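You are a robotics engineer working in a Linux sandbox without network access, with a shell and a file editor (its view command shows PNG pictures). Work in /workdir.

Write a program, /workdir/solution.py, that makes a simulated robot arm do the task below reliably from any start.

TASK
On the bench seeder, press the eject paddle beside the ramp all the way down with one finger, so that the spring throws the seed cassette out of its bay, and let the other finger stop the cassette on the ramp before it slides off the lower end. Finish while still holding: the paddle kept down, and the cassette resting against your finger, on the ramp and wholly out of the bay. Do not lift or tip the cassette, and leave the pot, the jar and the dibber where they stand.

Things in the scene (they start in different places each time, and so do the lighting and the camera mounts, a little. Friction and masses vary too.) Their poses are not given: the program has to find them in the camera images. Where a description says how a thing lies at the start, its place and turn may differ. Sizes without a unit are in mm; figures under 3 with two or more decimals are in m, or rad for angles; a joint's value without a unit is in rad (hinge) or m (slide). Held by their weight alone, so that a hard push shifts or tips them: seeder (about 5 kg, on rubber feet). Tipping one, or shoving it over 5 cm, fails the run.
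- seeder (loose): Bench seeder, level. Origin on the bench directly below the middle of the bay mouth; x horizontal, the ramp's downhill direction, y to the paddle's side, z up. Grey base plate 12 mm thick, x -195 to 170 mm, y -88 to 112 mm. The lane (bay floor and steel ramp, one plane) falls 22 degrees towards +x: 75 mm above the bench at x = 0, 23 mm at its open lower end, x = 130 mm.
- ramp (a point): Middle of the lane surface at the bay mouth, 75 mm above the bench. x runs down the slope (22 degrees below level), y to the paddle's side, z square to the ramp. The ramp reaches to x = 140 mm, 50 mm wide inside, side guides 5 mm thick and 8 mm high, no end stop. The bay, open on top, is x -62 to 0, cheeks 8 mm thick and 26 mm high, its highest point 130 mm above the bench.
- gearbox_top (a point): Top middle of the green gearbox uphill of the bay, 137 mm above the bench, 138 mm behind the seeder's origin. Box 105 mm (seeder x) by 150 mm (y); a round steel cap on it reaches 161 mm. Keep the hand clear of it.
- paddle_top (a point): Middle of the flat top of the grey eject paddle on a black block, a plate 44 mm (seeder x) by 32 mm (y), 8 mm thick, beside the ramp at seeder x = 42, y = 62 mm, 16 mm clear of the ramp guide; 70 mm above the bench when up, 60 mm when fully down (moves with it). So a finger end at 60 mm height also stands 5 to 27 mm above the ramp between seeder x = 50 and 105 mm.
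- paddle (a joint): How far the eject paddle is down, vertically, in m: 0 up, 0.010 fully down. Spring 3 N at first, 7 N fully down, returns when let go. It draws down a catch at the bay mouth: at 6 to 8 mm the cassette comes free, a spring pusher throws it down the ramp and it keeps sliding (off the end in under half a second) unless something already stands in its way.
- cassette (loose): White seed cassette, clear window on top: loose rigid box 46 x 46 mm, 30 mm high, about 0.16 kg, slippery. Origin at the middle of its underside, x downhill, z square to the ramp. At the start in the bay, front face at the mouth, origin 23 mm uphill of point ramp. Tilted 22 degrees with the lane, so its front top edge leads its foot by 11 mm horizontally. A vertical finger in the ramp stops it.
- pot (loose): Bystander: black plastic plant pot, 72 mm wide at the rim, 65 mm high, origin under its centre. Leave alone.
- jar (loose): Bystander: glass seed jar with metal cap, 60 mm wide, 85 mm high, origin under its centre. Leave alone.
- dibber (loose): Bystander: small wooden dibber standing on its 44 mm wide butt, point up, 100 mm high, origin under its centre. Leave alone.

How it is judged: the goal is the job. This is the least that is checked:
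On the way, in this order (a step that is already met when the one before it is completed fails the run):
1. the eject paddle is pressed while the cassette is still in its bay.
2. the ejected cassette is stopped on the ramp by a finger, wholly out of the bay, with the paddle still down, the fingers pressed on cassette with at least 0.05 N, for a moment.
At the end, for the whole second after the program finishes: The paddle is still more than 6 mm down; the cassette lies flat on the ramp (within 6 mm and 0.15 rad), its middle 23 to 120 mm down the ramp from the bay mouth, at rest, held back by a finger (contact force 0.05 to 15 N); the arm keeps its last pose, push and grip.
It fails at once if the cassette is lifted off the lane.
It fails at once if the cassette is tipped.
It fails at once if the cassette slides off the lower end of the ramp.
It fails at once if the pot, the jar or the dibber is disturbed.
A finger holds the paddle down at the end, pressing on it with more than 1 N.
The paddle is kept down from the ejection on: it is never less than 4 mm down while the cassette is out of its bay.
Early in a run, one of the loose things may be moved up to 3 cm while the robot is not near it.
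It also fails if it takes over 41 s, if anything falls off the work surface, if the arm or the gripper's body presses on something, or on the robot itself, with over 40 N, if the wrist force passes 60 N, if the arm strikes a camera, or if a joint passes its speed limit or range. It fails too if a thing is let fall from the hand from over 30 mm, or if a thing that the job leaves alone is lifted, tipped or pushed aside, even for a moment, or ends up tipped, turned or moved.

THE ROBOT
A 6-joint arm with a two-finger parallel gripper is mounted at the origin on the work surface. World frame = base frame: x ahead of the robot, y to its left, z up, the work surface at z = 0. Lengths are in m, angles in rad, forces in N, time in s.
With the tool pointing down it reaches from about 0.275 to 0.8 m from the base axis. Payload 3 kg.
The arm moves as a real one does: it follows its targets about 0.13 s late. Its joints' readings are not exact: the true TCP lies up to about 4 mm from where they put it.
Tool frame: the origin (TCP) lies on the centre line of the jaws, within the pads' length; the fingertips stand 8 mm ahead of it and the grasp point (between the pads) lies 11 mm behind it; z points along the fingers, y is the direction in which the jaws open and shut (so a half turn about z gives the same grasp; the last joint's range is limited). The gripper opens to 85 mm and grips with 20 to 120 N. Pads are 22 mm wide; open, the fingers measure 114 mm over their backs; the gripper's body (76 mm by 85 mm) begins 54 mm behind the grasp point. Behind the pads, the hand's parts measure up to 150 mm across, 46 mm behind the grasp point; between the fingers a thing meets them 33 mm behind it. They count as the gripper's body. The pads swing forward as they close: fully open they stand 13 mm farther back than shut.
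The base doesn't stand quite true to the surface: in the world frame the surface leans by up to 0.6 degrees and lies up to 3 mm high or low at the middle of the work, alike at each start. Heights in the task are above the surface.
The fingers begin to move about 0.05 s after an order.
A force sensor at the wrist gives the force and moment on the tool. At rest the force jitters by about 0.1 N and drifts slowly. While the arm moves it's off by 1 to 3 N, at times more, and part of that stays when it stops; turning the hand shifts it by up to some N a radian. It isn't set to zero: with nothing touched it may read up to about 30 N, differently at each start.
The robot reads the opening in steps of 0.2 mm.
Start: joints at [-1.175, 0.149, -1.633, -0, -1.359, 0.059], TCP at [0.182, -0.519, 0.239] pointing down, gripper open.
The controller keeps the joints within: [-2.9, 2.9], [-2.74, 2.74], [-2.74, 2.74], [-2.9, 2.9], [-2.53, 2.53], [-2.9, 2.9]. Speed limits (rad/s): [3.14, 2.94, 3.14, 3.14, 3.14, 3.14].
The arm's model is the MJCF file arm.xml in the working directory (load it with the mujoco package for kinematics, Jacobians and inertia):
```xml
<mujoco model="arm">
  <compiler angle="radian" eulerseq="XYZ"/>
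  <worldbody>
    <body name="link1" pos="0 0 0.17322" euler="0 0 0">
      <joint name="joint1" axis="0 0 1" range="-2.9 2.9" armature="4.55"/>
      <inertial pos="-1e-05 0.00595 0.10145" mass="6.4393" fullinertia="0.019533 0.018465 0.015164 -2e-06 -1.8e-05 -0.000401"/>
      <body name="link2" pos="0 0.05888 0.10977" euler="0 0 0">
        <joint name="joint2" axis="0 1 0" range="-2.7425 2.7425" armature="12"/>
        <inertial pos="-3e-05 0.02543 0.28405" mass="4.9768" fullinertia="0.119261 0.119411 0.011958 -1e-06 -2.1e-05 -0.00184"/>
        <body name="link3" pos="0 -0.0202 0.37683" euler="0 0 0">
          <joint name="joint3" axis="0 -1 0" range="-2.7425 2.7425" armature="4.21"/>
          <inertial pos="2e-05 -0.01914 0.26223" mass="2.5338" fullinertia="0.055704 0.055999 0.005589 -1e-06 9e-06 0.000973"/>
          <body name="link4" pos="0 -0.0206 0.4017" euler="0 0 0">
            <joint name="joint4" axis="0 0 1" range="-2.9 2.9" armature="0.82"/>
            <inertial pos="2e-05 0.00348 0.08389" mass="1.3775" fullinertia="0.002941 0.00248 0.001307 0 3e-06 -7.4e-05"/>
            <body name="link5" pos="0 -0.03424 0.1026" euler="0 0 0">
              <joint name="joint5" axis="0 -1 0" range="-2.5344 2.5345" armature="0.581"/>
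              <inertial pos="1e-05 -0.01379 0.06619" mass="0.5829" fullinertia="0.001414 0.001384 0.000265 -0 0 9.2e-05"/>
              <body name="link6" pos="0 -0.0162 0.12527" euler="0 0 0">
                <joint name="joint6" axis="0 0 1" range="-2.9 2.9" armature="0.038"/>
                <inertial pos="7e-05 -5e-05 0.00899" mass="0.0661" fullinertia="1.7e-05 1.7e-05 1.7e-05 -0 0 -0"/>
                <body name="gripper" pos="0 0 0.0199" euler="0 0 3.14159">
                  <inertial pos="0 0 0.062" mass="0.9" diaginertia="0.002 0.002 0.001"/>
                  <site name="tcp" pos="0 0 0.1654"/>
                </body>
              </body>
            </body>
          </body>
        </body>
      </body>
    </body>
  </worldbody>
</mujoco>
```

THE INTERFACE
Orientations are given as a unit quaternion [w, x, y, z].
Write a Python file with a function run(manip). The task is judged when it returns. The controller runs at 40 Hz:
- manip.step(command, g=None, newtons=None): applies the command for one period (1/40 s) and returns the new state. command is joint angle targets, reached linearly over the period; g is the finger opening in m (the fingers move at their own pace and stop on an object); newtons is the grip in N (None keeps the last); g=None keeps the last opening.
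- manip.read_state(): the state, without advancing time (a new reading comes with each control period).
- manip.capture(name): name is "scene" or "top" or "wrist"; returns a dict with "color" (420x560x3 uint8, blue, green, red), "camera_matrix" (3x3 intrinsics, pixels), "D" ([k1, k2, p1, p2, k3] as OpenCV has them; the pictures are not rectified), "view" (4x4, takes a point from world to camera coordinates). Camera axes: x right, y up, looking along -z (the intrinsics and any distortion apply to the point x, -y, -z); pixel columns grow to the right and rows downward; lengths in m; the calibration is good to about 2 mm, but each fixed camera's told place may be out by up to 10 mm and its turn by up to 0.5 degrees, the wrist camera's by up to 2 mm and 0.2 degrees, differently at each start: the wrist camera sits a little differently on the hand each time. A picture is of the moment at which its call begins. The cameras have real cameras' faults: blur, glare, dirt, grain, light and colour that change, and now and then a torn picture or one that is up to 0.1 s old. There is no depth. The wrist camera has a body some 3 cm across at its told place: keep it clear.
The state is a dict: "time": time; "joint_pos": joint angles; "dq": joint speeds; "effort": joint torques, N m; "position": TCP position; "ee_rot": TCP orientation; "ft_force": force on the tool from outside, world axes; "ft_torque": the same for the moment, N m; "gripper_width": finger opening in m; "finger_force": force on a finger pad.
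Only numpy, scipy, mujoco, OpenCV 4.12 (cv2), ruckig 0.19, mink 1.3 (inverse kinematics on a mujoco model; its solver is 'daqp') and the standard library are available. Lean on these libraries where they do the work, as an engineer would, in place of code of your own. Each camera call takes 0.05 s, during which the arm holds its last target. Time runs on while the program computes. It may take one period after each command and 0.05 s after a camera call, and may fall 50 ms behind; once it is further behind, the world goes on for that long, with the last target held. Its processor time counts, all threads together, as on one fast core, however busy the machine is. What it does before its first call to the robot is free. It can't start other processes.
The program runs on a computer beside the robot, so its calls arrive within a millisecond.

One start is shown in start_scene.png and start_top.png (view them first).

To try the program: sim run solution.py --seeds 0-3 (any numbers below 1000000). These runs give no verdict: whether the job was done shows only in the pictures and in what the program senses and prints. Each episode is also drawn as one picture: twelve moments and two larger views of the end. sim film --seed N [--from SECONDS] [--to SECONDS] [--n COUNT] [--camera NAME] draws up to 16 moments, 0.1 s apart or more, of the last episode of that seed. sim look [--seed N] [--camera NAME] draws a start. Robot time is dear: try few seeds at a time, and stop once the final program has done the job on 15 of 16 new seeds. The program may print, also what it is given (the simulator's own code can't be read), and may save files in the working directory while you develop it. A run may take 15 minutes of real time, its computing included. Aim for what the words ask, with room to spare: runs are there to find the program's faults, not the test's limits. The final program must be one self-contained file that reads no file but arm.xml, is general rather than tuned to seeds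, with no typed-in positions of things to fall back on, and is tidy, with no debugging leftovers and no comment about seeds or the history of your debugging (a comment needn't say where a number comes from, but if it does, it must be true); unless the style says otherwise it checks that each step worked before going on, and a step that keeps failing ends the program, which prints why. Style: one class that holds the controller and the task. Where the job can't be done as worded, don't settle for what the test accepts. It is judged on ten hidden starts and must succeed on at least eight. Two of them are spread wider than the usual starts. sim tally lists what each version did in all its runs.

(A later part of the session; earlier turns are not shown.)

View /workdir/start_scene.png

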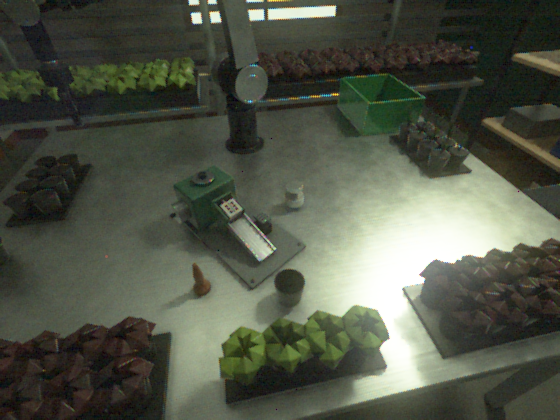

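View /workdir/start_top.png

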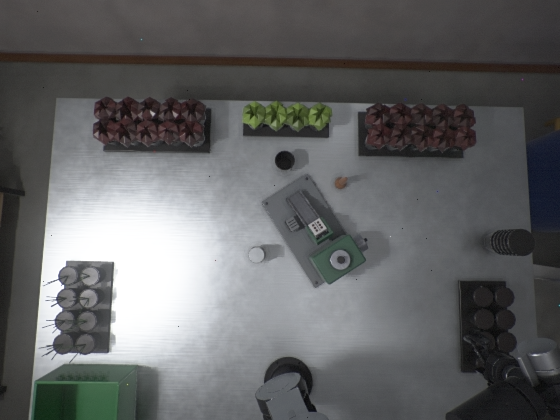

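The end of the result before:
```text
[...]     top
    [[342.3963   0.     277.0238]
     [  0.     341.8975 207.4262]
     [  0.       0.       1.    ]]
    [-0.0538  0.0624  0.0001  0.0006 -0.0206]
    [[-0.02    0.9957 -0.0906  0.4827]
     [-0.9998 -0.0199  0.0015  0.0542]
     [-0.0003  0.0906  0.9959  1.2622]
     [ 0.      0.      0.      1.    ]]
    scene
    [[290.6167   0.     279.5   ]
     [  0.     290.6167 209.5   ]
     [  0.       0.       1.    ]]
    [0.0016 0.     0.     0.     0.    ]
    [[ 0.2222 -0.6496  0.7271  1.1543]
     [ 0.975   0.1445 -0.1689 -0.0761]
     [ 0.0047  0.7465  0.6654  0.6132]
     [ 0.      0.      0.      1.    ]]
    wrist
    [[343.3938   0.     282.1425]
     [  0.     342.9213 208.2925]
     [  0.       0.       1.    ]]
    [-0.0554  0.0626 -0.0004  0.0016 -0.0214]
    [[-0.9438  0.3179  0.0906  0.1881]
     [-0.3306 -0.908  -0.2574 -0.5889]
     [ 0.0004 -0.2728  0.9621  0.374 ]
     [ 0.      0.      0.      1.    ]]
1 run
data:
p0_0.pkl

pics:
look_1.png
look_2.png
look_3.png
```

```bash
cd /workdir; mkdir -p looks; for s in $(seq 10 33); do p=$(sim look --seed $s --camera top | sed 's/picture: //'); mv $p looks/top_$s.png; done; python -c "
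import cv2,numpy as np
ims=[cv2.imread(f'looks/top_{s}.png') for s in range(10,34)]
print(ims[0].shape)
ims=[i[90:380,140:440] for i in ims]
cv2.imwrite('/tmp/m.png',np.vstack([np.hstack(ims[r*6:r*6+6]) for r in range(4)]))
"
```

View /tmp/m.png

```text
(420, 560, 3)
```

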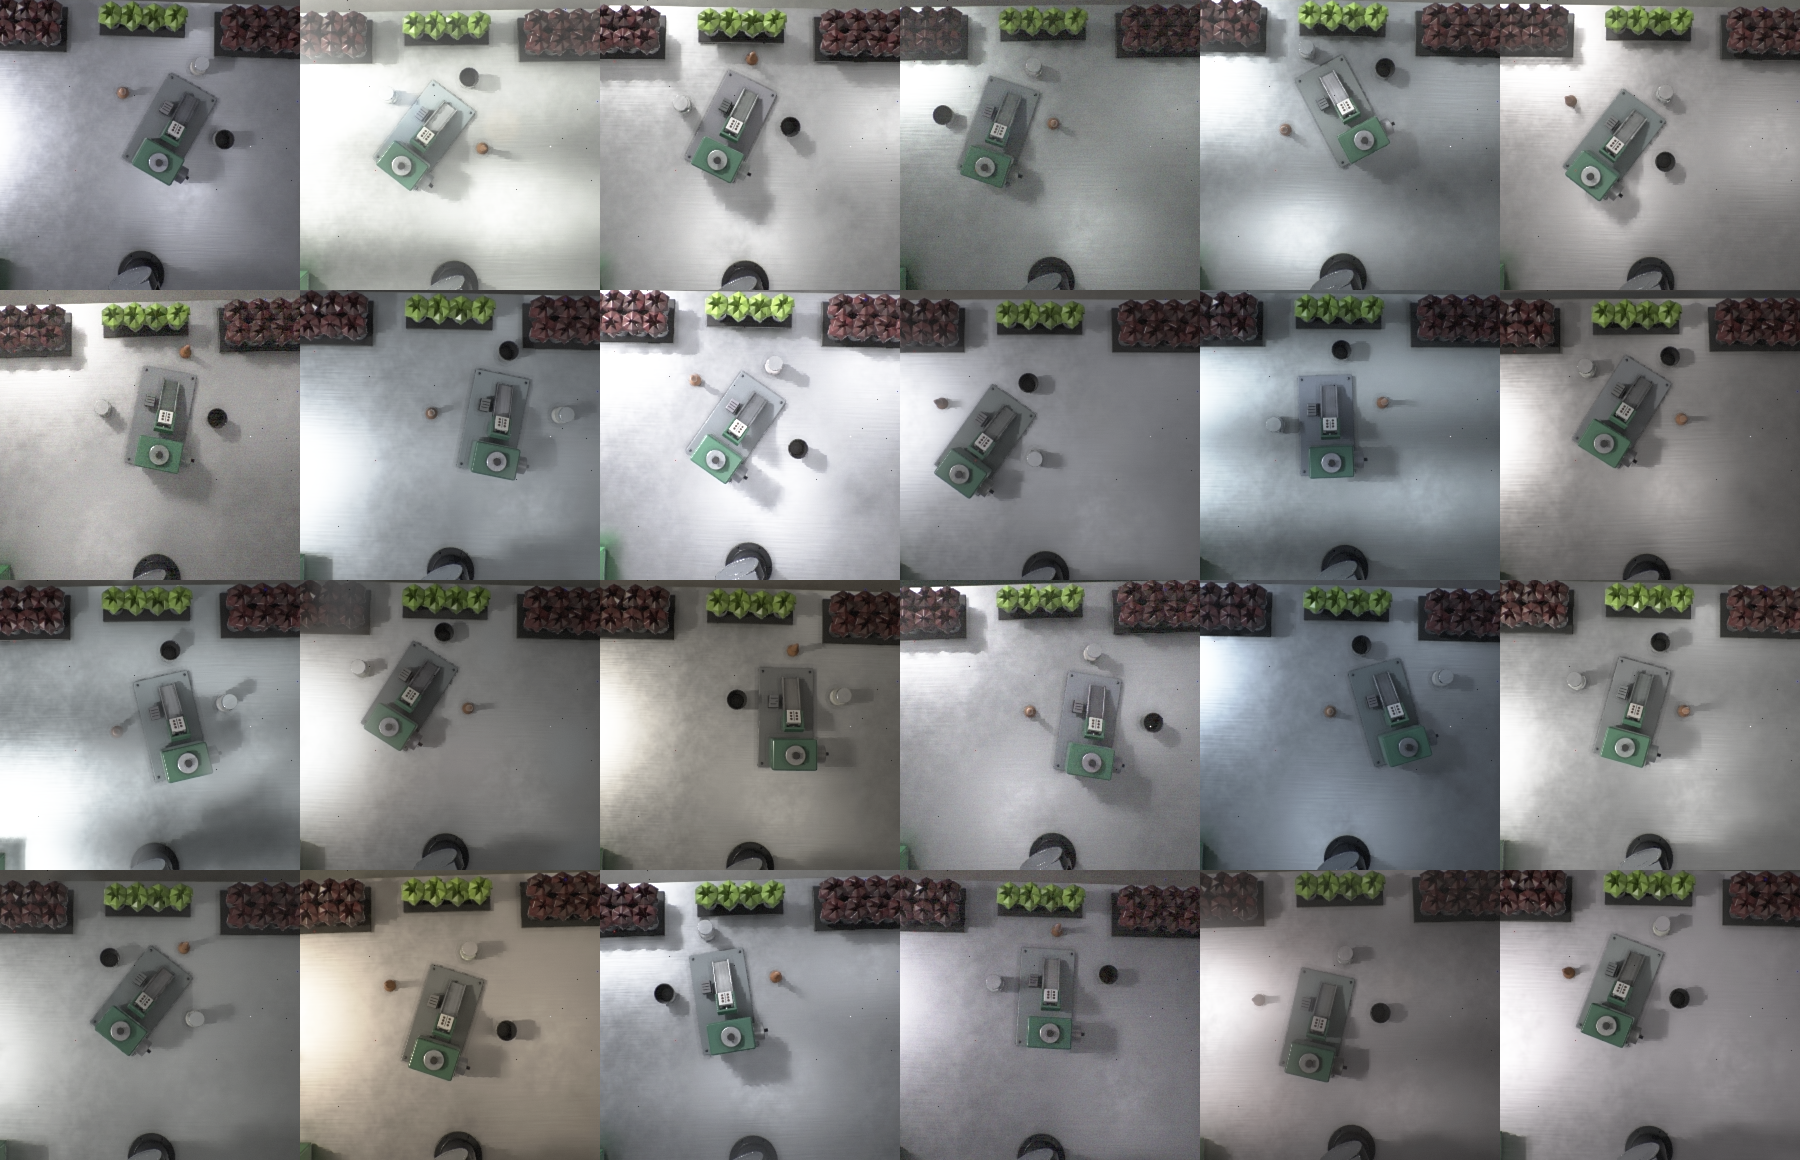

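```bash
cd /workdir; cat > base.py <<'E'
import cv2, mujoco, numpy as np, mink
from ruckig import InputParameter, Ruckig, Trajectory
from scipy.spatial.transform import Rotation
DT=1/40
def rot_z(a):
    c,s=np.cos(a),np.sin(a); return np.array([[c,-s,0],[s,c,0],[0,0,1.]])
def project(shot,pts):
    v=shot['view']; p=(pts@v[:3,:3].T+v[:3,3])*[1,-1,-1]
    x,y=p[:,0]/p[:,2],p[:,1]/p[:,2]; k1,k2,p1,p2,k3=shot['D']; r=x*x+y*y
    f=1+r*(k1+r*(k2+r*k3)); K=shot['camera_matrix']
    return np.c_[K[0,0]*(x*f+2*p1*x*y+p2*(r+2*x*x))+K[0,2],K[1,1]*(y*f+p1*(r+2*y*y)+2*p2*x*y)+K[1,2]]
def coarse(shot):
    cell=.004
    xs,ys=np.arange(.1,.95,cell),np.arange(-.55,.55,cell)
    X,Y=np.meshgrid(xs,ys)
    uv=project(shot,np.c_[X.ravel(),Y.ravel(),np.full(X.size,.13)]).astype(np.float32).reshape(*X.shape,2)
    im=cv2.remap(shot['color'],uv,None,cv2.INTER_LINEAR,borderMode=cv2.BORDER_REPLICATE).astype(np.float32)+8
    lg=np.log(im); lg-=np.median(lg.reshape(-1,3),0)
    b,g,r=cv2.split(lg)
    green=np.clip(g-r-.7*np.maximum(r-b,0),0,.3)
    n=36; u,v=np.meshgrid(*[np.arange(-n,n+1)*cell]*2)
    best=(-1,)
    for yaw in np.radians(np.arange(-180,180,4)):
        x=u*np.cos(yaw)+v*np.sin(yaw)-.1; y=-u*np.sin(yaw)+v*np.cos(yaw)
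        box=(abs(x+.138)<.0525)&(abs(y)<.075)&(np.hypot(x+.138,y)>.035)
        bay=(x>-.065)&(x<.005)&(abs(y)<.034)&((abs(y)>.025)|(x<-.05))
        t=cv2.GaussianBlur((box|bay).astype(np.float32),(0,0),.8)
        m=cv2.matchTemplate(green,t,cv2.TM_CCOEFF_NORMED)
        _,s,_,(i,j)=cv2.minMaxLoc(m)
        if s>best[0]: best=(s,xs[i+n]+.1*np.cos(yaw),ys[j+n]+.1*np.sin(yaw),yaw)
    return best
class Arm:
    def __init__(s,manip):
        s.m=manip; s.model=mujoco.MjModel.from_xml_path('arm.xml'); s.data=mujoco.MjData(s.model)
        s.st=manip.read_state(); s.q=s.st['joint_pos'].copy()
    def ik(s,p,R,q):
        q=q.copy(); J=np.zeros((6,6))
        for _ in range(100):
            s.data.qpos[:]=q; mujoco.mj_kinematics(s.model,s.data); mujoco.mj_comPos(s.model,s.data)
            e=np.r_[p-s.data.site_xpos[0],Rotation.from_matrix(R@s.data.site_xmat[0].reshape(3,3).T).as_rotvec()]
            if abs(e).max()<1e-6: break
            mujoco.mj_jacSite(s.model,s.data,J[:3],J[3:],0)
            d=np.linalg.solve(J.T@J+1e-5*np.eye(6),J.T@e); q+=d*min(1,.3/abs(d).max())
        return q
    def move(s,q,g=None):
        i=InputParameter(6); i.current_position=s.q; i.target_position=q
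        i.max_velocity=[1.2]*6; i.max_acceleration=[2.5]*6; i.max_jerk=[12]*6
        t=Trajectory(6); Ruckig(6).calculate(i,t)
        for k in range(1,int(t.duration/DT)+2):
            s.st=s.m.step(np.array(t.at_time(min(k*DT,t.duration))[0]),g)
        s.q=q
    def wait(s,T,g=None):
        for _ in range(int(T/DT)): s.st=s.m.step(s.q,g)
def down(yaw): return rot_z(yaw)@np.diag([1.,-1,-1])
E
cat > t1.py <<'E'
from base import *
import pickle,time
d=pickle.load(open('data/p0_0.pkl','rb'))
out=[]
for s in range(10,34):
    sh=dict(d['top']); sh['color']=cv2.imread(f'looks/top_{s}.png')
    t=time.process_time(); b=coarse(sh); print(s,np.round(b,3),round(time.process_time()-t,2))
    P=np.array([[-.195,-.088,.012],[.17,-.088,.012],[.17,.112,.012],[-.195,.112,.012]])@rot_z(b[3]).T+[b[1],b[2],0]
    im=sh['color'].copy(); cv2.polylines(im,[project(sh,P).round().astype(np.int32)],True,(0,0,255)); out.append(im[90:380,140:440])
cv2.imwrite('/tmp/m.png',np.vstack([np.hstack(out[r*6:r*6+6]) for r in range(4)]))
E
python t1.py
```

View /tmp/m.png

```text
10 [ 0.943  0.557 -0.083 -0.559] 0.16
11 [ 0.932  0.537  0.082 -0.698] 0.14
12 [ 0.975  0.572  0.055 -0.489] 0.14
13 [ 0.945  0.558  0.18  -0.349] 0.15
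14 [0.97  0.632 0.033 0.489] 0.14
15 [ 0.919  0.505  0.118 -0.698] 0.14
16 [ 0.961  0.566 -0.043 -0.209] 0.14
17 [ 0.913  0.542 -0.163 -0.209] 0.14
18 [ 1.     0.513  0.325 -2.723] 0.14
19 [ 1.     0.658  0.377 -2.932] 0.14
20 [0.964 0.548 0.078 0.   ] 0.14
21 [ 0.967  0.589  0.089 -0.559] 0.14
22 [ 0.902  0.506 -0.077  0.209] 0.15
23 [ 0.891  0.609  0.137 -0.559] 0.14
24 [ 0.937  0.532 -0.13   0.   ] 0.14
25 [ 0.944  0.511 -0.136 -0.14 ] 0.14
26 [ 0.931  0.552 -0.134  0.279] 0.14
27 [ 0.967  0.556  0.058 -0.279] 0.14
28 [ 0.969  0.553  0.022 -0.698] 0.14
29 [ 0.955  0.482  0.02  -0.349] 0.14
30 [0.962 0.563 0.096 0.14 ] 0.14
31 [ 0.95   0.576  0.007 -0.07 ] 0.14
32 [ 0.877  0.478  0.117 -0.209] 0.14
33 [ 0.952  0.591  0.101 -0.419] 0.15
```

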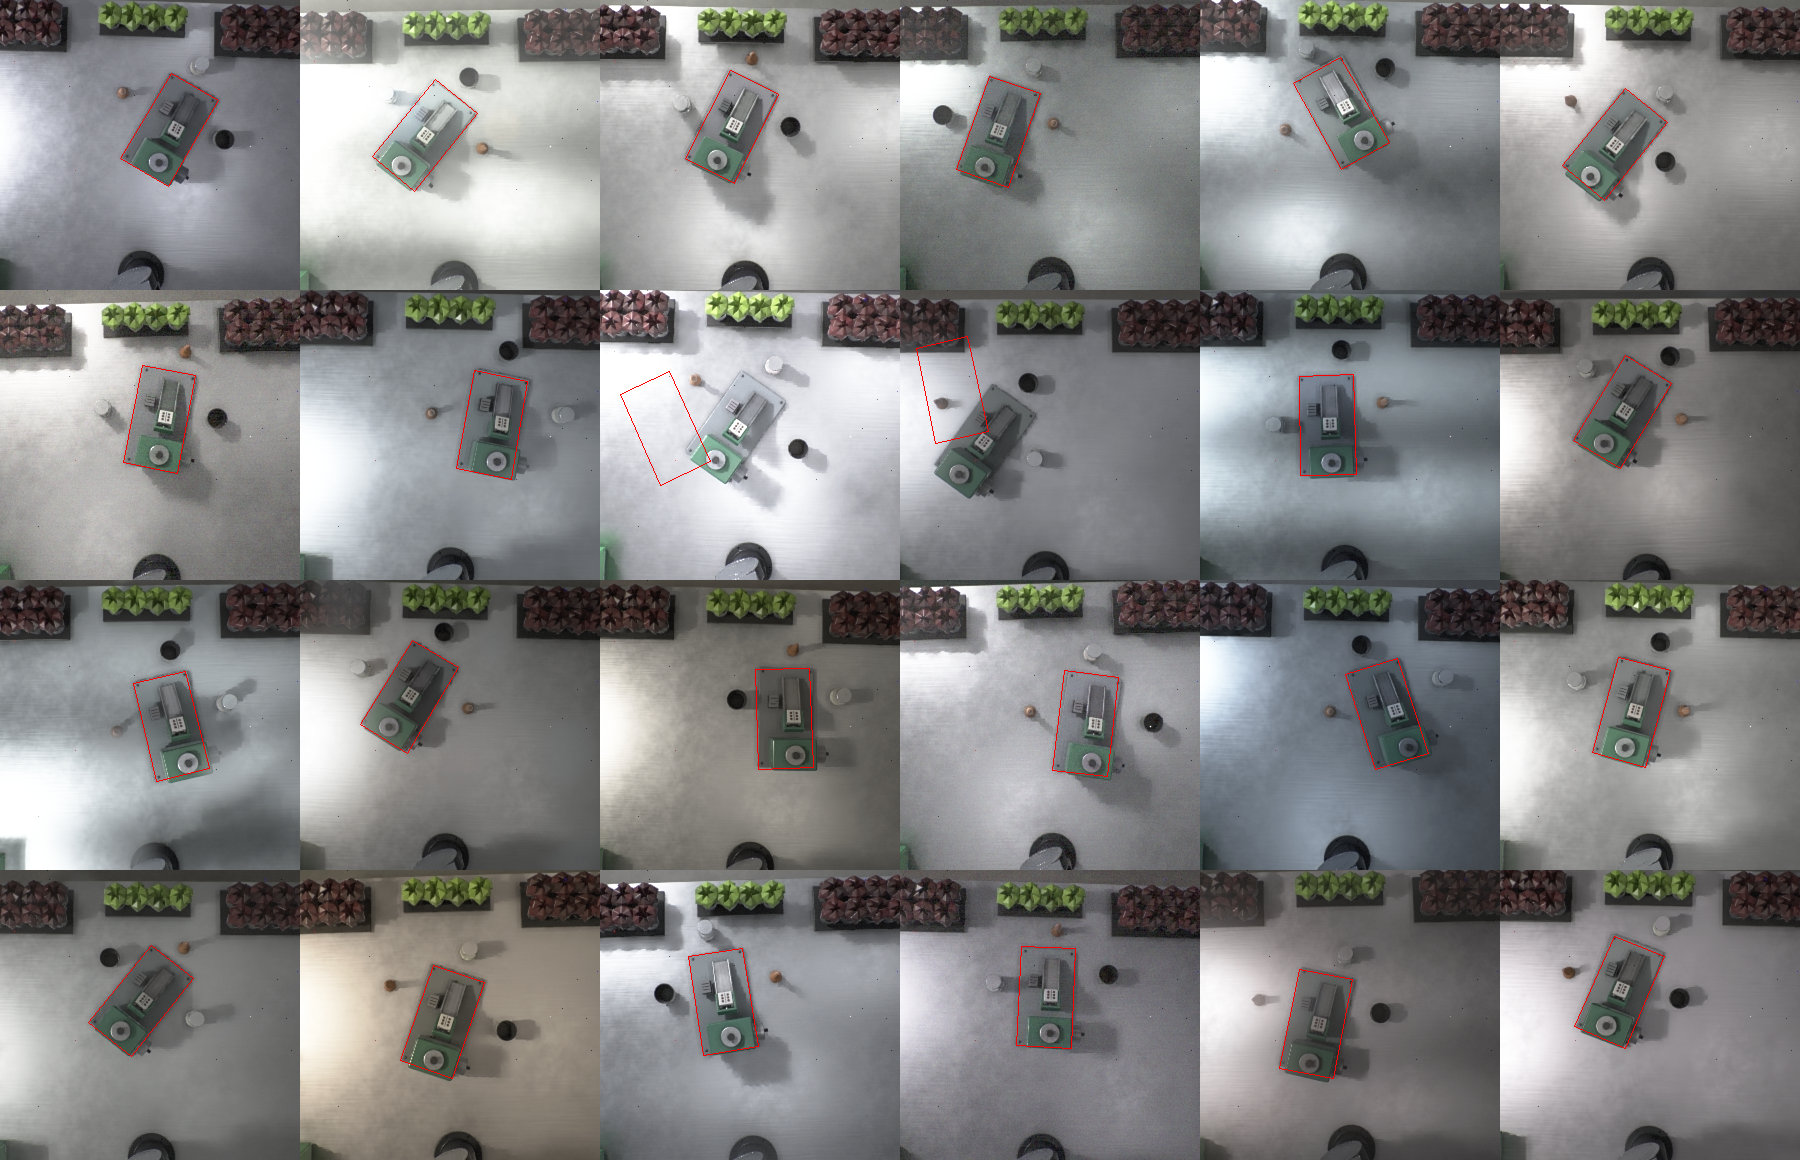

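```bash
cd /workdir; python - <<'E'
s=open('base.py').read()
s=s.replace("    best=(-1,)\n","""    best=(-1,)
    k=(2*n+1,)*2; var=(cv2.blur(green**2,k)-cv2.blur(green,k)**2)[n:-n,n:-n]; norm=np.sqrt(np.maximum(var,0)+.02**2)*(2*n+1)
""").replace("m=cv2.matchTemplate(green,t,cv2.TM_CCOEFF_NORMED)","t-=t.mean(); m=cv2.matchTemplate(green,t/np.linalg.norm(t),cv2.TM_CCORR)/norm")
open('base.py','w').write(s)
E
python t1.py
cat base.py > probe1.py; cat >> probe1.py <<'E'
def run(manip):
    import pickle,os
    a=Arm(manip); top=manip.capture('top'); sc,x,y,yaw=coarse(top); print(sc,x,y,yaw)
    R=rot_z(yaw); o=np.array([x,y,0]); shots=[]
    q=a.q.copy(); q[0]=np.arctan2(y,x)
    for p,t,g in (((.02,0,.28),0,.085),((.04,0,.2),0,.085),((.06,.03,.17),.5,.062),((.06,.03,.12),.5,.062)):
        q=a.ik(o+R@p,down(yaw+t),q); a.move(q,g); a.wait(.5)
        shots.append((manip.capture('wrist'),a.st)); print(a.st['time'],a.st['position']-(o+R@p),a.st['gripper_width'],a.st['ft_force'])
    pickle.dump(dict(top=top,coarse=(x,y,yaw),shots=shots,scene=manip.capture('scene')),open(f'data/p1_{len(os.listdir("data"))}.pkl','wb'))
E
sim run probe1.py --seeds 11,14,19 || sim run probe1.py --seeds 11-12; ls data
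```

```text
10 [ 0.915  0.557 -0.083 -0.559] 0.18
11 [ 0.876  0.537  0.082 -0.698] 0.12
12 [ 0.952  0.572  0.055 -0.489] 0.12
13 [ 0.913  0.558  0.18  -0.349] 0.12
14 [0.934 0.632 0.033 0.489] 0.12
15 [ 0.894  0.505  0.118 -0.698] 0.12
16 [ 0.939  0.566 -0.043 -0.209] 0.11
17 [ 0.874  0.542 -0.163 -0.209] 0.11
18 [ 0.933  0.529  0.043 -0.628] 0.11
19 [ 0.869  0.485  0.227 -0.628] 0.11
20 [0.936 0.548 0.078 0.   ] 0.11
21 [ 0.946  0.589  0.089 -0.559] 0.12
22 [ 0.863  0.506 -0.077  0.209] 0.11
23 [ 0.833  0.609  0.137 -0.559] 0.11
24 [ 0.909  0.532 -0.13   0.   ] 0.12
25 [ 0.918  0.511 -0.136 -0.14 ] 0.11
26 [ 0.908  0.552 -0.134  0.279] 0.12
27 [ 0.945  0.556  0.058 -0.279] 0.11
28 [ 0.94   0.553  0.022 -0.698] 0.11
29 [ 0.93   0.482  0.02  -0.349] 0.11
30 [0.938 0.563 0.096 0.14 ] 0.12
31 [ 0.923  0.576  0.007 -0.07 ] 0.12
32 [ 0.816  0.478  0.117 -0.209] 0.12
33 [ 0.93   0.591  0.101 -0.419] 0.12
seed 11: ran (7.97 s)
  peaks (forces smoothed over 0.04 s; joint_speed as a share of its limit): {'wrist_N': 1.35, 'joint_speed': 0.38}
  printed:
    0.8763745427131653 0.5369016994374951 0.09122147477075326 -0.6283185307179586
    2.4 [ 7.35376588e-05 -8.38962138e-04  2.54704958e-05] 0.085084 [-3.65703702  2.20333624 -2.91620033]
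    3.7 [ 2.98210555e-05  8.84711031e-05 -3.68160488e-04] 0.085084 [-3.8346357   2.80687605 -2.90103952]
    5.375 [-1.71567765e-04 -5.79609945e-05 -1.29793211e-04] 0.061901000000000005 [-3.30210282  3.03424737 -2.82618254]
    6.575 [ 1.42165879e-04  9.56993235e-05 -2.47982893e-04] 0.061901000000000005 [-3.20010509  2.60436065 -2.74470071]
seed 14: ran (7.8 s)
  peaks (forces smoothed over 0.04 s; joint_speed as a share of its limit): {'wrist_N': 1.49, 'joint_speed': 0.38}
  printed:
    0.9283717274665833 0.6202947592858931 0.020947156278589507 0.4886921905584123
    2.3 [-1.98294354e-05 -9.99213298e-04  3.69741126e-04] 0.085084 [ 3.49846423  2.55310339 -1.53820568]
    3.575 [ 0.00024646  0.00014475 -0.00028974] 0.085084 [ 3.73344596  2.72950067 -1.17242346]
    5.225 [-4.64350437e-05  2.02415103e-04  1.63862139e-04] 0.061901000000000005 [ 3.79373702  2.69863298 -1.52554571]
    6.4 [-0.00027017  0.00016447 -0.00066263] 0.061901000000000005 [ 3.88397183  2.86969009 -1.2188435 ]
seed 19: ran (8.17 s)
  peaks (forces smoothed over 0.04 s; joint_speed as a share of its limit): {'wrist_N': 1.43, 'joint_speed': 0.38}
  printed:
    0.8772556185722351 0.5009016994374951 0.20722147477075337 -0.6283185307179586
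    2.575 [ 0.00025017 -0.00079454 -0.00019336] 0.085084 [-2.68467614 -5.34854225  5.53083859]
    3.875 [0.0002324  0.00019494 0.0008076 ] 0.085084 [-2.43906205 -5.15211477  5.52974803]
    5.575 [-2.42952284e-04 -8.95231285e-05 -6.27739622e-04] 0.061901000000000005 [-2.82139579 -5.42355221  5.43578341]
    6.775 [ 1.50106523e-04  6.71149310e-05 -1.99103257e-04] 0.061901000000000005 [-2.61377791 -5.62076835  5.70848634]
seed 11 drawn, picture: /workdir/pics/film_4_11.png
seed 14 drawn, picture: /workdir/pics/film_4_14.png
seed 19 drawn, picture: /workdir/pics/film_4_19.png
3 run
p0_0.pkl
p1_1.pkl
p1_2.pkl
p1_3.pkl
```

```bash
cd /workdir; python -c "
import pickle,cv2,numpy as np
rows=[np.hstack([s['color'] for s,_ in pickle.load(open(f'data/p1_{k}.pkl','rb'))['shots']]) for k in (1,2,3)]
cv2.imwrite('/tmp/m.png',np.vstack(rows))"
```

View /tmp/m.png

View /workdir/pics/film_4_14.png

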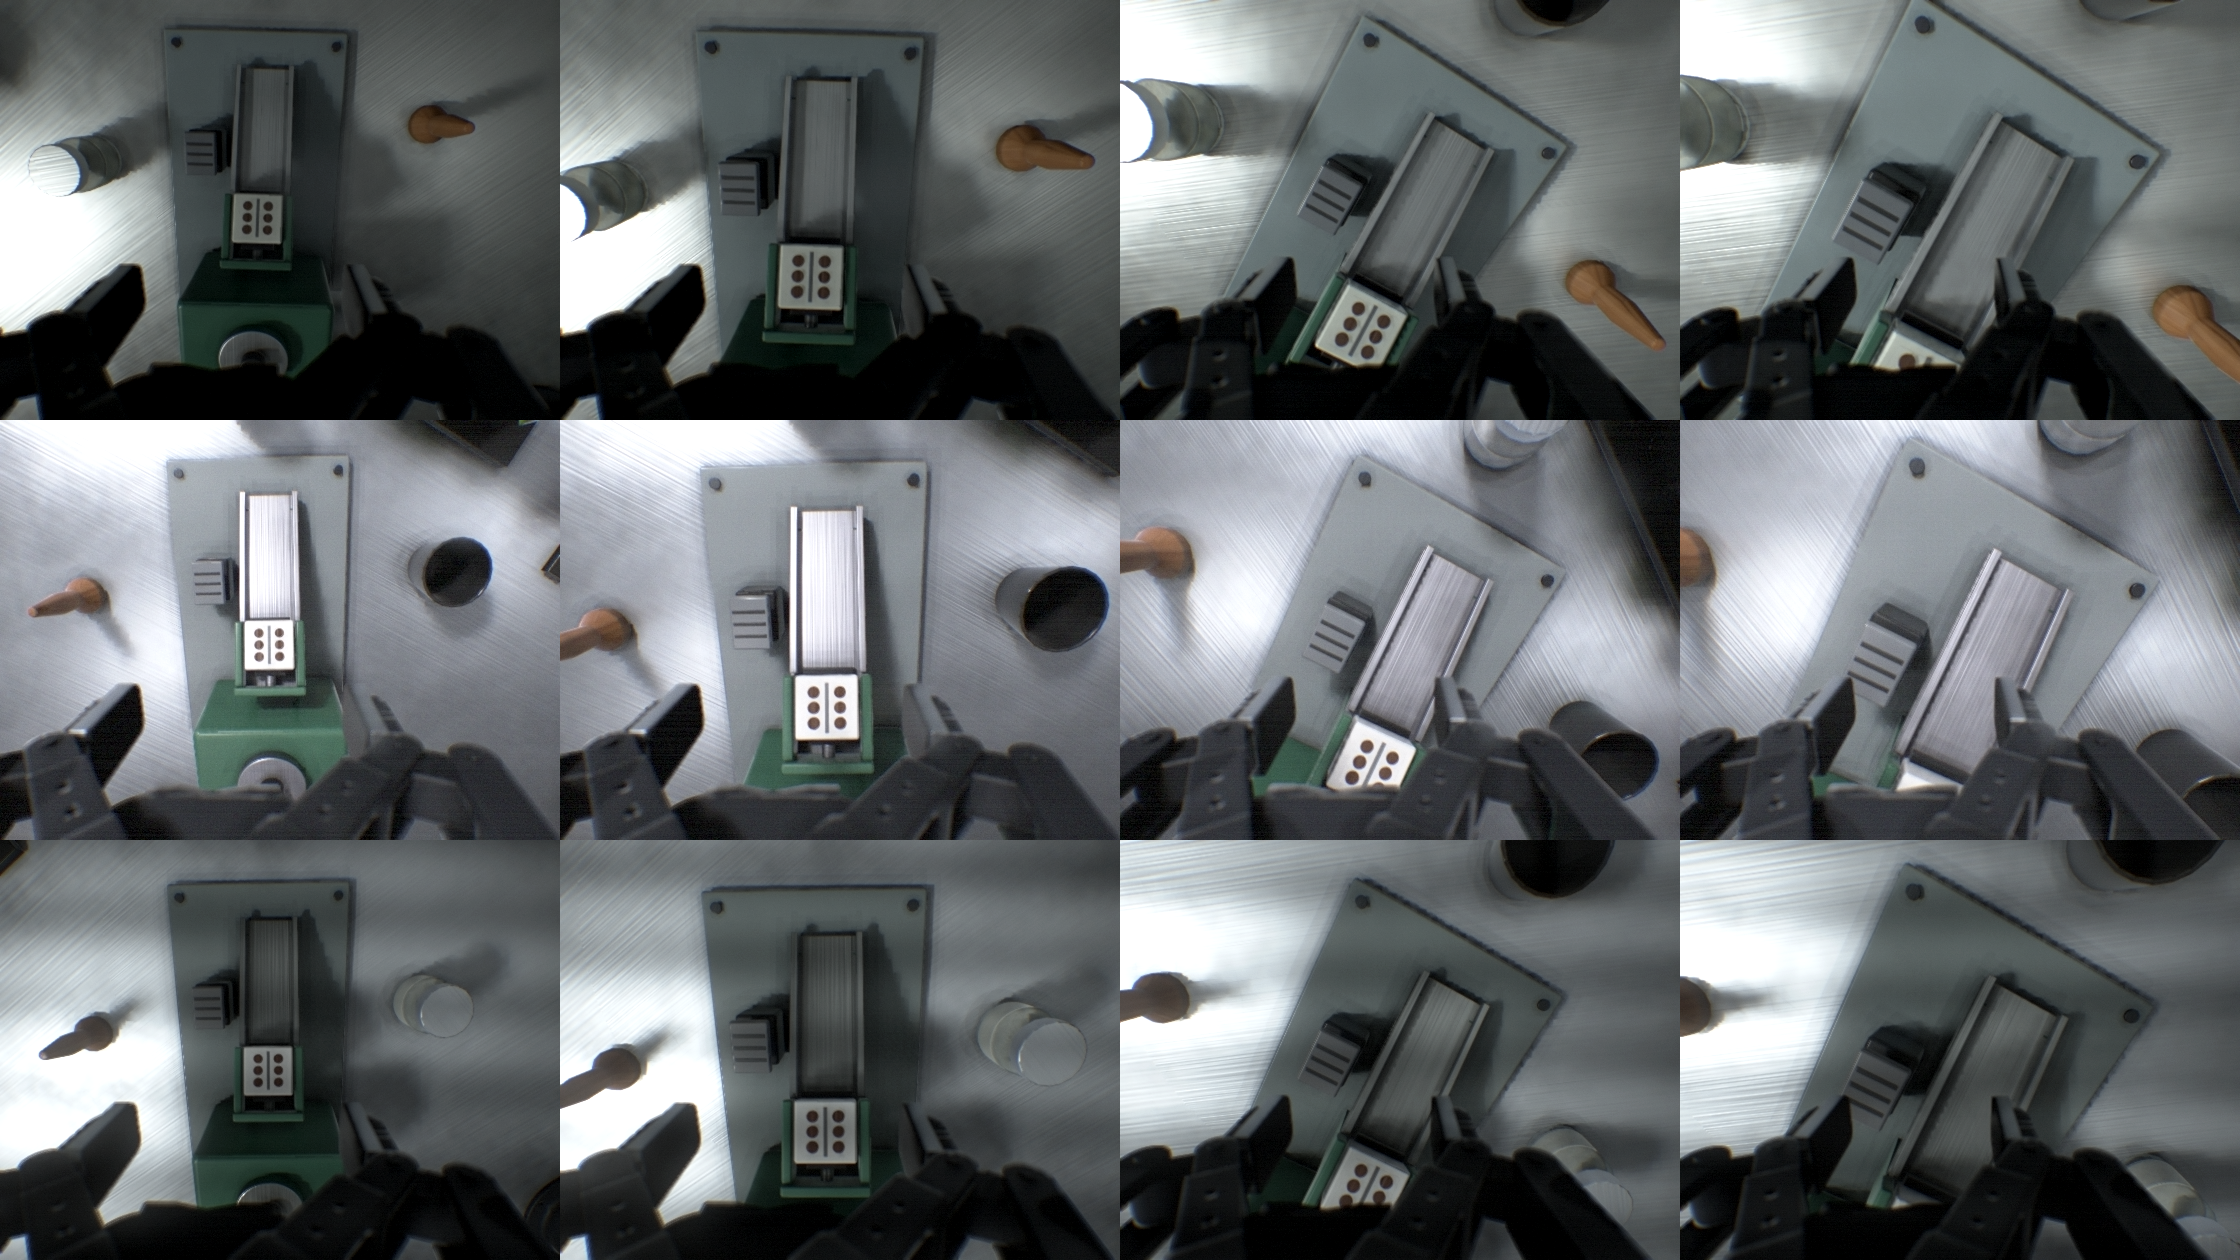

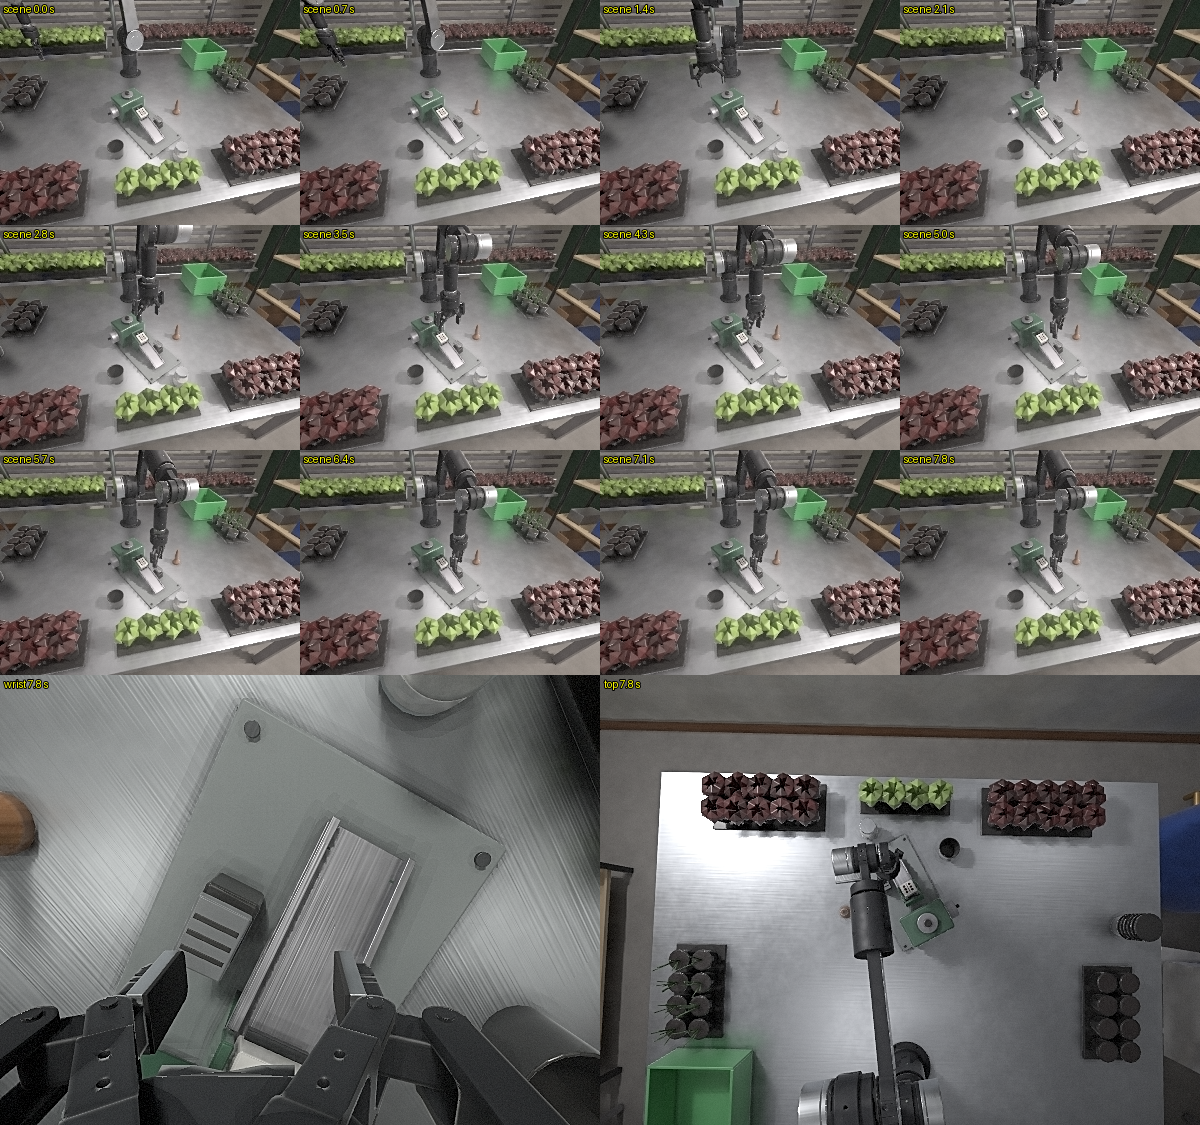

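```bash
cd /workdir; cat > fit.py <<'E'
from base import *
from scipy.ndimage import map_coordinates
from scipy.optimize import least_squares
SL=np.radians(22)
def lane(s,y,h): return np.array([s*np.cos(SL)+h*np.sin(SL),y,.075-s*np.sin(SL)+h*np.cos(SL)])
def loop(c): return list(zip(c,c[1:]+c[:1]))
def edges():
    E={}
    c=[lane(-.046,-.023,.03),lane(0,-.023,.03),lane(0,.023,.03),lane(-.046,.023,.03)]
    for i,e in enumerate(loop(c)): E[f'cas{i}']=(*e,1)
    c=[(.02,.046,.07),(.064,.046,.07),(.064,.078,.07),(.02,.078,.07)]
    for i,e in enumerate(loop(c)): E[f'pad{i}']=(*e,0)
    c=[(-.05,-.088,.012),(.17,-.088,.012),(.17,.112,.012),(-.05,.112,.012)]
    for i,e in enumerate(loop(c)[:3]): E[f'plate{i}']=(*e,0)
    for y in (-.03,-.025,.025,.03): E[f'g{y}']=(lane(.015,y,.008),lane(.14,y,.008),0)
    E['end']=(lane(.14,-.025,0),lane(.14,.025,0),0)
    return E
def sample(E,step=.003):
    P,T,S,N=[],[],[],[]
    for k,(a,b,s) in E.items():
        a,b=np.array(a),np.array(b); L=np.linalg.norm(b-a); n=int(min(L/step,25))
        for t in (np.arange(n)+1)/(n+1): P.append(a+t*(b-a)); T.append((b-a)/L); S.append(s); N.append(k)
    return map(np.array,(P,T,S,N))
def world(pose,P): return P@rot_z(pose[3]).T+pose[:3]
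def grad(shot,sig):
    g=cv2.GaussianBlur(np.log(shot['color'].astype(np.float32).mean(2)+10),(0,0),sig)
    return cv2.Sobel(g,-1,1,0)/8,cv2.Sobel(g,-1,0,1)/8
def normals(shot,pose,P,T):
    uv=project(shot,world(pose,P)); d=project(shot,world(pose,P+1e-3*T))-uv
    d/=np.linalg.norm(d,axis=1)[:,None]; return uv,np.c_[d[:,1],-d[:,0]]
def resp(G,uv,n,S):
    g=sum(map_coordinates(G[i],[uv[...,1],uv[...,0]],order=1)*n[...,i] for i in (0,1))
    return np.where(S==0,abs(g),g*S)
P,T,S,N=sample(edges())
def search(shot,pose):
    G=grad(shot,1.5); best=(-1,)
    for dy in np.radians(np.arange(-8,8.1,1.)):
        p=pose+[0,0,0,dy]; uv,n=normals(shot,p,P,T)
        J=np.stack([(project(shot,world(p+d,P))-uv)/1e-3 for d in np.eye(4)[:2]*1e-3])
        D=np.stack(np.meshgrid(*[np.arange(-.04,.0401,.002)]*2),-1).reshape(-1,2)
        r=resp(G,uv+np.tensordot(D,J,1),n,S); sc=np.tanh(r/.04).mean(1); i=sc.argmax()
        if sc[i]>best[0]: best=(sc[i],p+[*D[i],0,0])
    return best
def refine(shots,pose):
    Gs=[grad(s,.8) for s in shots]
    for reach in (5,4,3,2.5,2.5):
        off=np.arange(-reach,reach+.01,.25); M=[]
        for s,G in zip(shots,Gs):
            uv,n=normals(s,pose,P,T); r=resp(G,uv+off[:,None,None]*n,n,S)
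            i=(r*np.exp(-.5*(off[:,None]/reach)**2)).argmax(0); ok=(r[i,np.arange(len(i))]>.015)&(i>0)&(i<len(off)-1)&(uv[:,1]<350)
            M.append((s,ok,(uv+off[i][:,None]*n)[ok],n[ok]))
        f=lambda p:np.concatenate([((project(s,world(p,P[ok]))-t)*n).sum(1) for s,ok,t,n in M])
        r=least_squares(f,pose,loss='cauchy',f_scale=.7,x_scale=[1,1,1,10]); pose=r.x
    return pose,r.fun,np.concatenate([N[ok] for _,ok,_,_ in M])
def draw(shot,pose,z=2,P=P):
    im=np.clip(255*(shot['color']/255.)**.6,0,255).astype(np.uint8); im=cv2.resize(im,None,fx=z,fy=z,interpolation=cv2.INTER_CUBIC)
    for u in project(shot,world(pose,P)): cv2.circle(im,tuple(((u+.5)*z-.5).round().astype(int)),1,(0,0,255),-1)
    return im
if __name__=='__main__':
    import pickle,time
    rows=[];poses={}
    for k in (1,2,3):
        d=pickle.load(open(f'data/p1_{k}.pkl','rb')); sh=[s for s,_ in d['shots']]; x,y,yaw=d['coarse']
        t=time.process_time(); sc,p=search(sh[0],np.array([x,y,0,yaw])); print(k,sc,p,np.array(d['coarse']),time.process_time()-t)
        for ss in ([0],[1],[2],[3],[0,1,2,3]):
            q,r,nm=refine([sh[i] for i in ss],p); print(ss,(q*1000).round(1),round((abs(r)<1).sum()/len(P)/len(ss),2))
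        print({str(n):round(float(np.median(r[nm==n])),1) for n in dict.fromkeys(nm)})
        rows.append(np.hstack([draw(sh[i],q)[:740,200:900] for i in (0,1,3)])); poses[k]=q
    cv2.imwrite('/tmp/m.png',np.vstack(rows)); pickle.dump(poses,open('/tmp/poses.pkl','wb'))
E
python fit.py
```

View /tmp/m.png

```text
1 0.8325714028552837 [ 0.5409017   0.09322147  0.         -0.66322512] [ 0.5369017   0.09122147 -0.62831853] 1.9640158609999998
[0] [ 5.428e+02  9.330e+01 -4.000e-01 -6.657e+02] 0.84
[1] [ 543.2   93.2   -1.4 -664.7] 0.8
[2] [ 542.9   91.1   -3.  -661.2] 0.73
[3] [ 542.8   91.    -2.5 -659.2] 0.53
[0, 1, 2, 3] [ 543.    92.5    0.7 -665.8] 0.69
{'cas0': -0.7, 'cas1': -0.2, 'cas2': 0.7, 'cas3': 0.2, 'pad0': 0.3, 'pad1': 0.0, 'pad2': -1.3, 'pad3': -0.8, 'plate0': -0.2, 'plate1': -0.5, 'plate2': -0.8, 'g-0.03': -0.2, 'g-0.025': -0.3, 'g0.025': 0.3, 'g0.03': -0.5, 'end': 0.7}
2 0.870797689681445 [0.62029476 0.01494716 0.         0.50614548] [0.62029476 0.02094716 0.48869219] 1.969772206
[0] [619.6  14.7   0.8 503.7] 0.92
[1] [619.7  14.6   0.7 502.1] 0.87
[2] [620.6  13.7  -2.5 501.7] 0.63
[3] [ 6.202e+02  1.370e+01 -5.000e-01  4.983e+02] 0.54
[0, 1, 2, 3] [619.8  14.4   1.4 501. ] 0.68
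{'cas0': -0.3, 'cas1': 0.3, 'cas2': 0.0, 'cas3': 0.2, 'pad0': 0.5, 'pad1': 1.0, 'pad2': -0.6, 'pad3': -0.3, 'plate0': -0.7, 'plate1': -0.1, 'plate2': -0.0, 'g-0.03': 0.3, 'g-0.025': 0.0, 'g0.025': 0.4, 'g0.03': -0.7, 'end': -0.3}
3 0.8688008144589316 [ 0.4929017   0.20722147  0.         -0.61086524] [ 0.5009017   0.20722147 -0.62831853] 2.0216681649999995
[0] [ 4.921e+02  2.087e+02 -6.000e-01 -6.259e+02] 0.85
[1] [ 4.921e+02  2.087e+02 -3.000e-01 -6.257e+02] 0.79
[2] [ 4.943e+02  2.061e+02 -6.000e-01 -6.224e+02] 0.69
[3] [ 4.932e+02  2.059e+02  5.000e-01 -6.144e+02] 0.53
[0, 1, 2, 3] [ 4.919e+02  2.086e+02  3.000e-01 -6.283e+02] 0.65
{'cas0': -0.3, 'cas1': 0.7, 'cas2': 0.3, 'cas3': 0.1, 'pad0': -0.0, 'pad1': 0.2, 'pad2': -1.2, 'pad3': -0.1, 'plate0': -0.7, 'plate1': -0.2, 'plate2': -0.6, 'g-0.03': -0.0, 'g-0.025': -0.0, 'g0.025': 0.0, 'g0.03': -0.5, 'end': 0.0}
```

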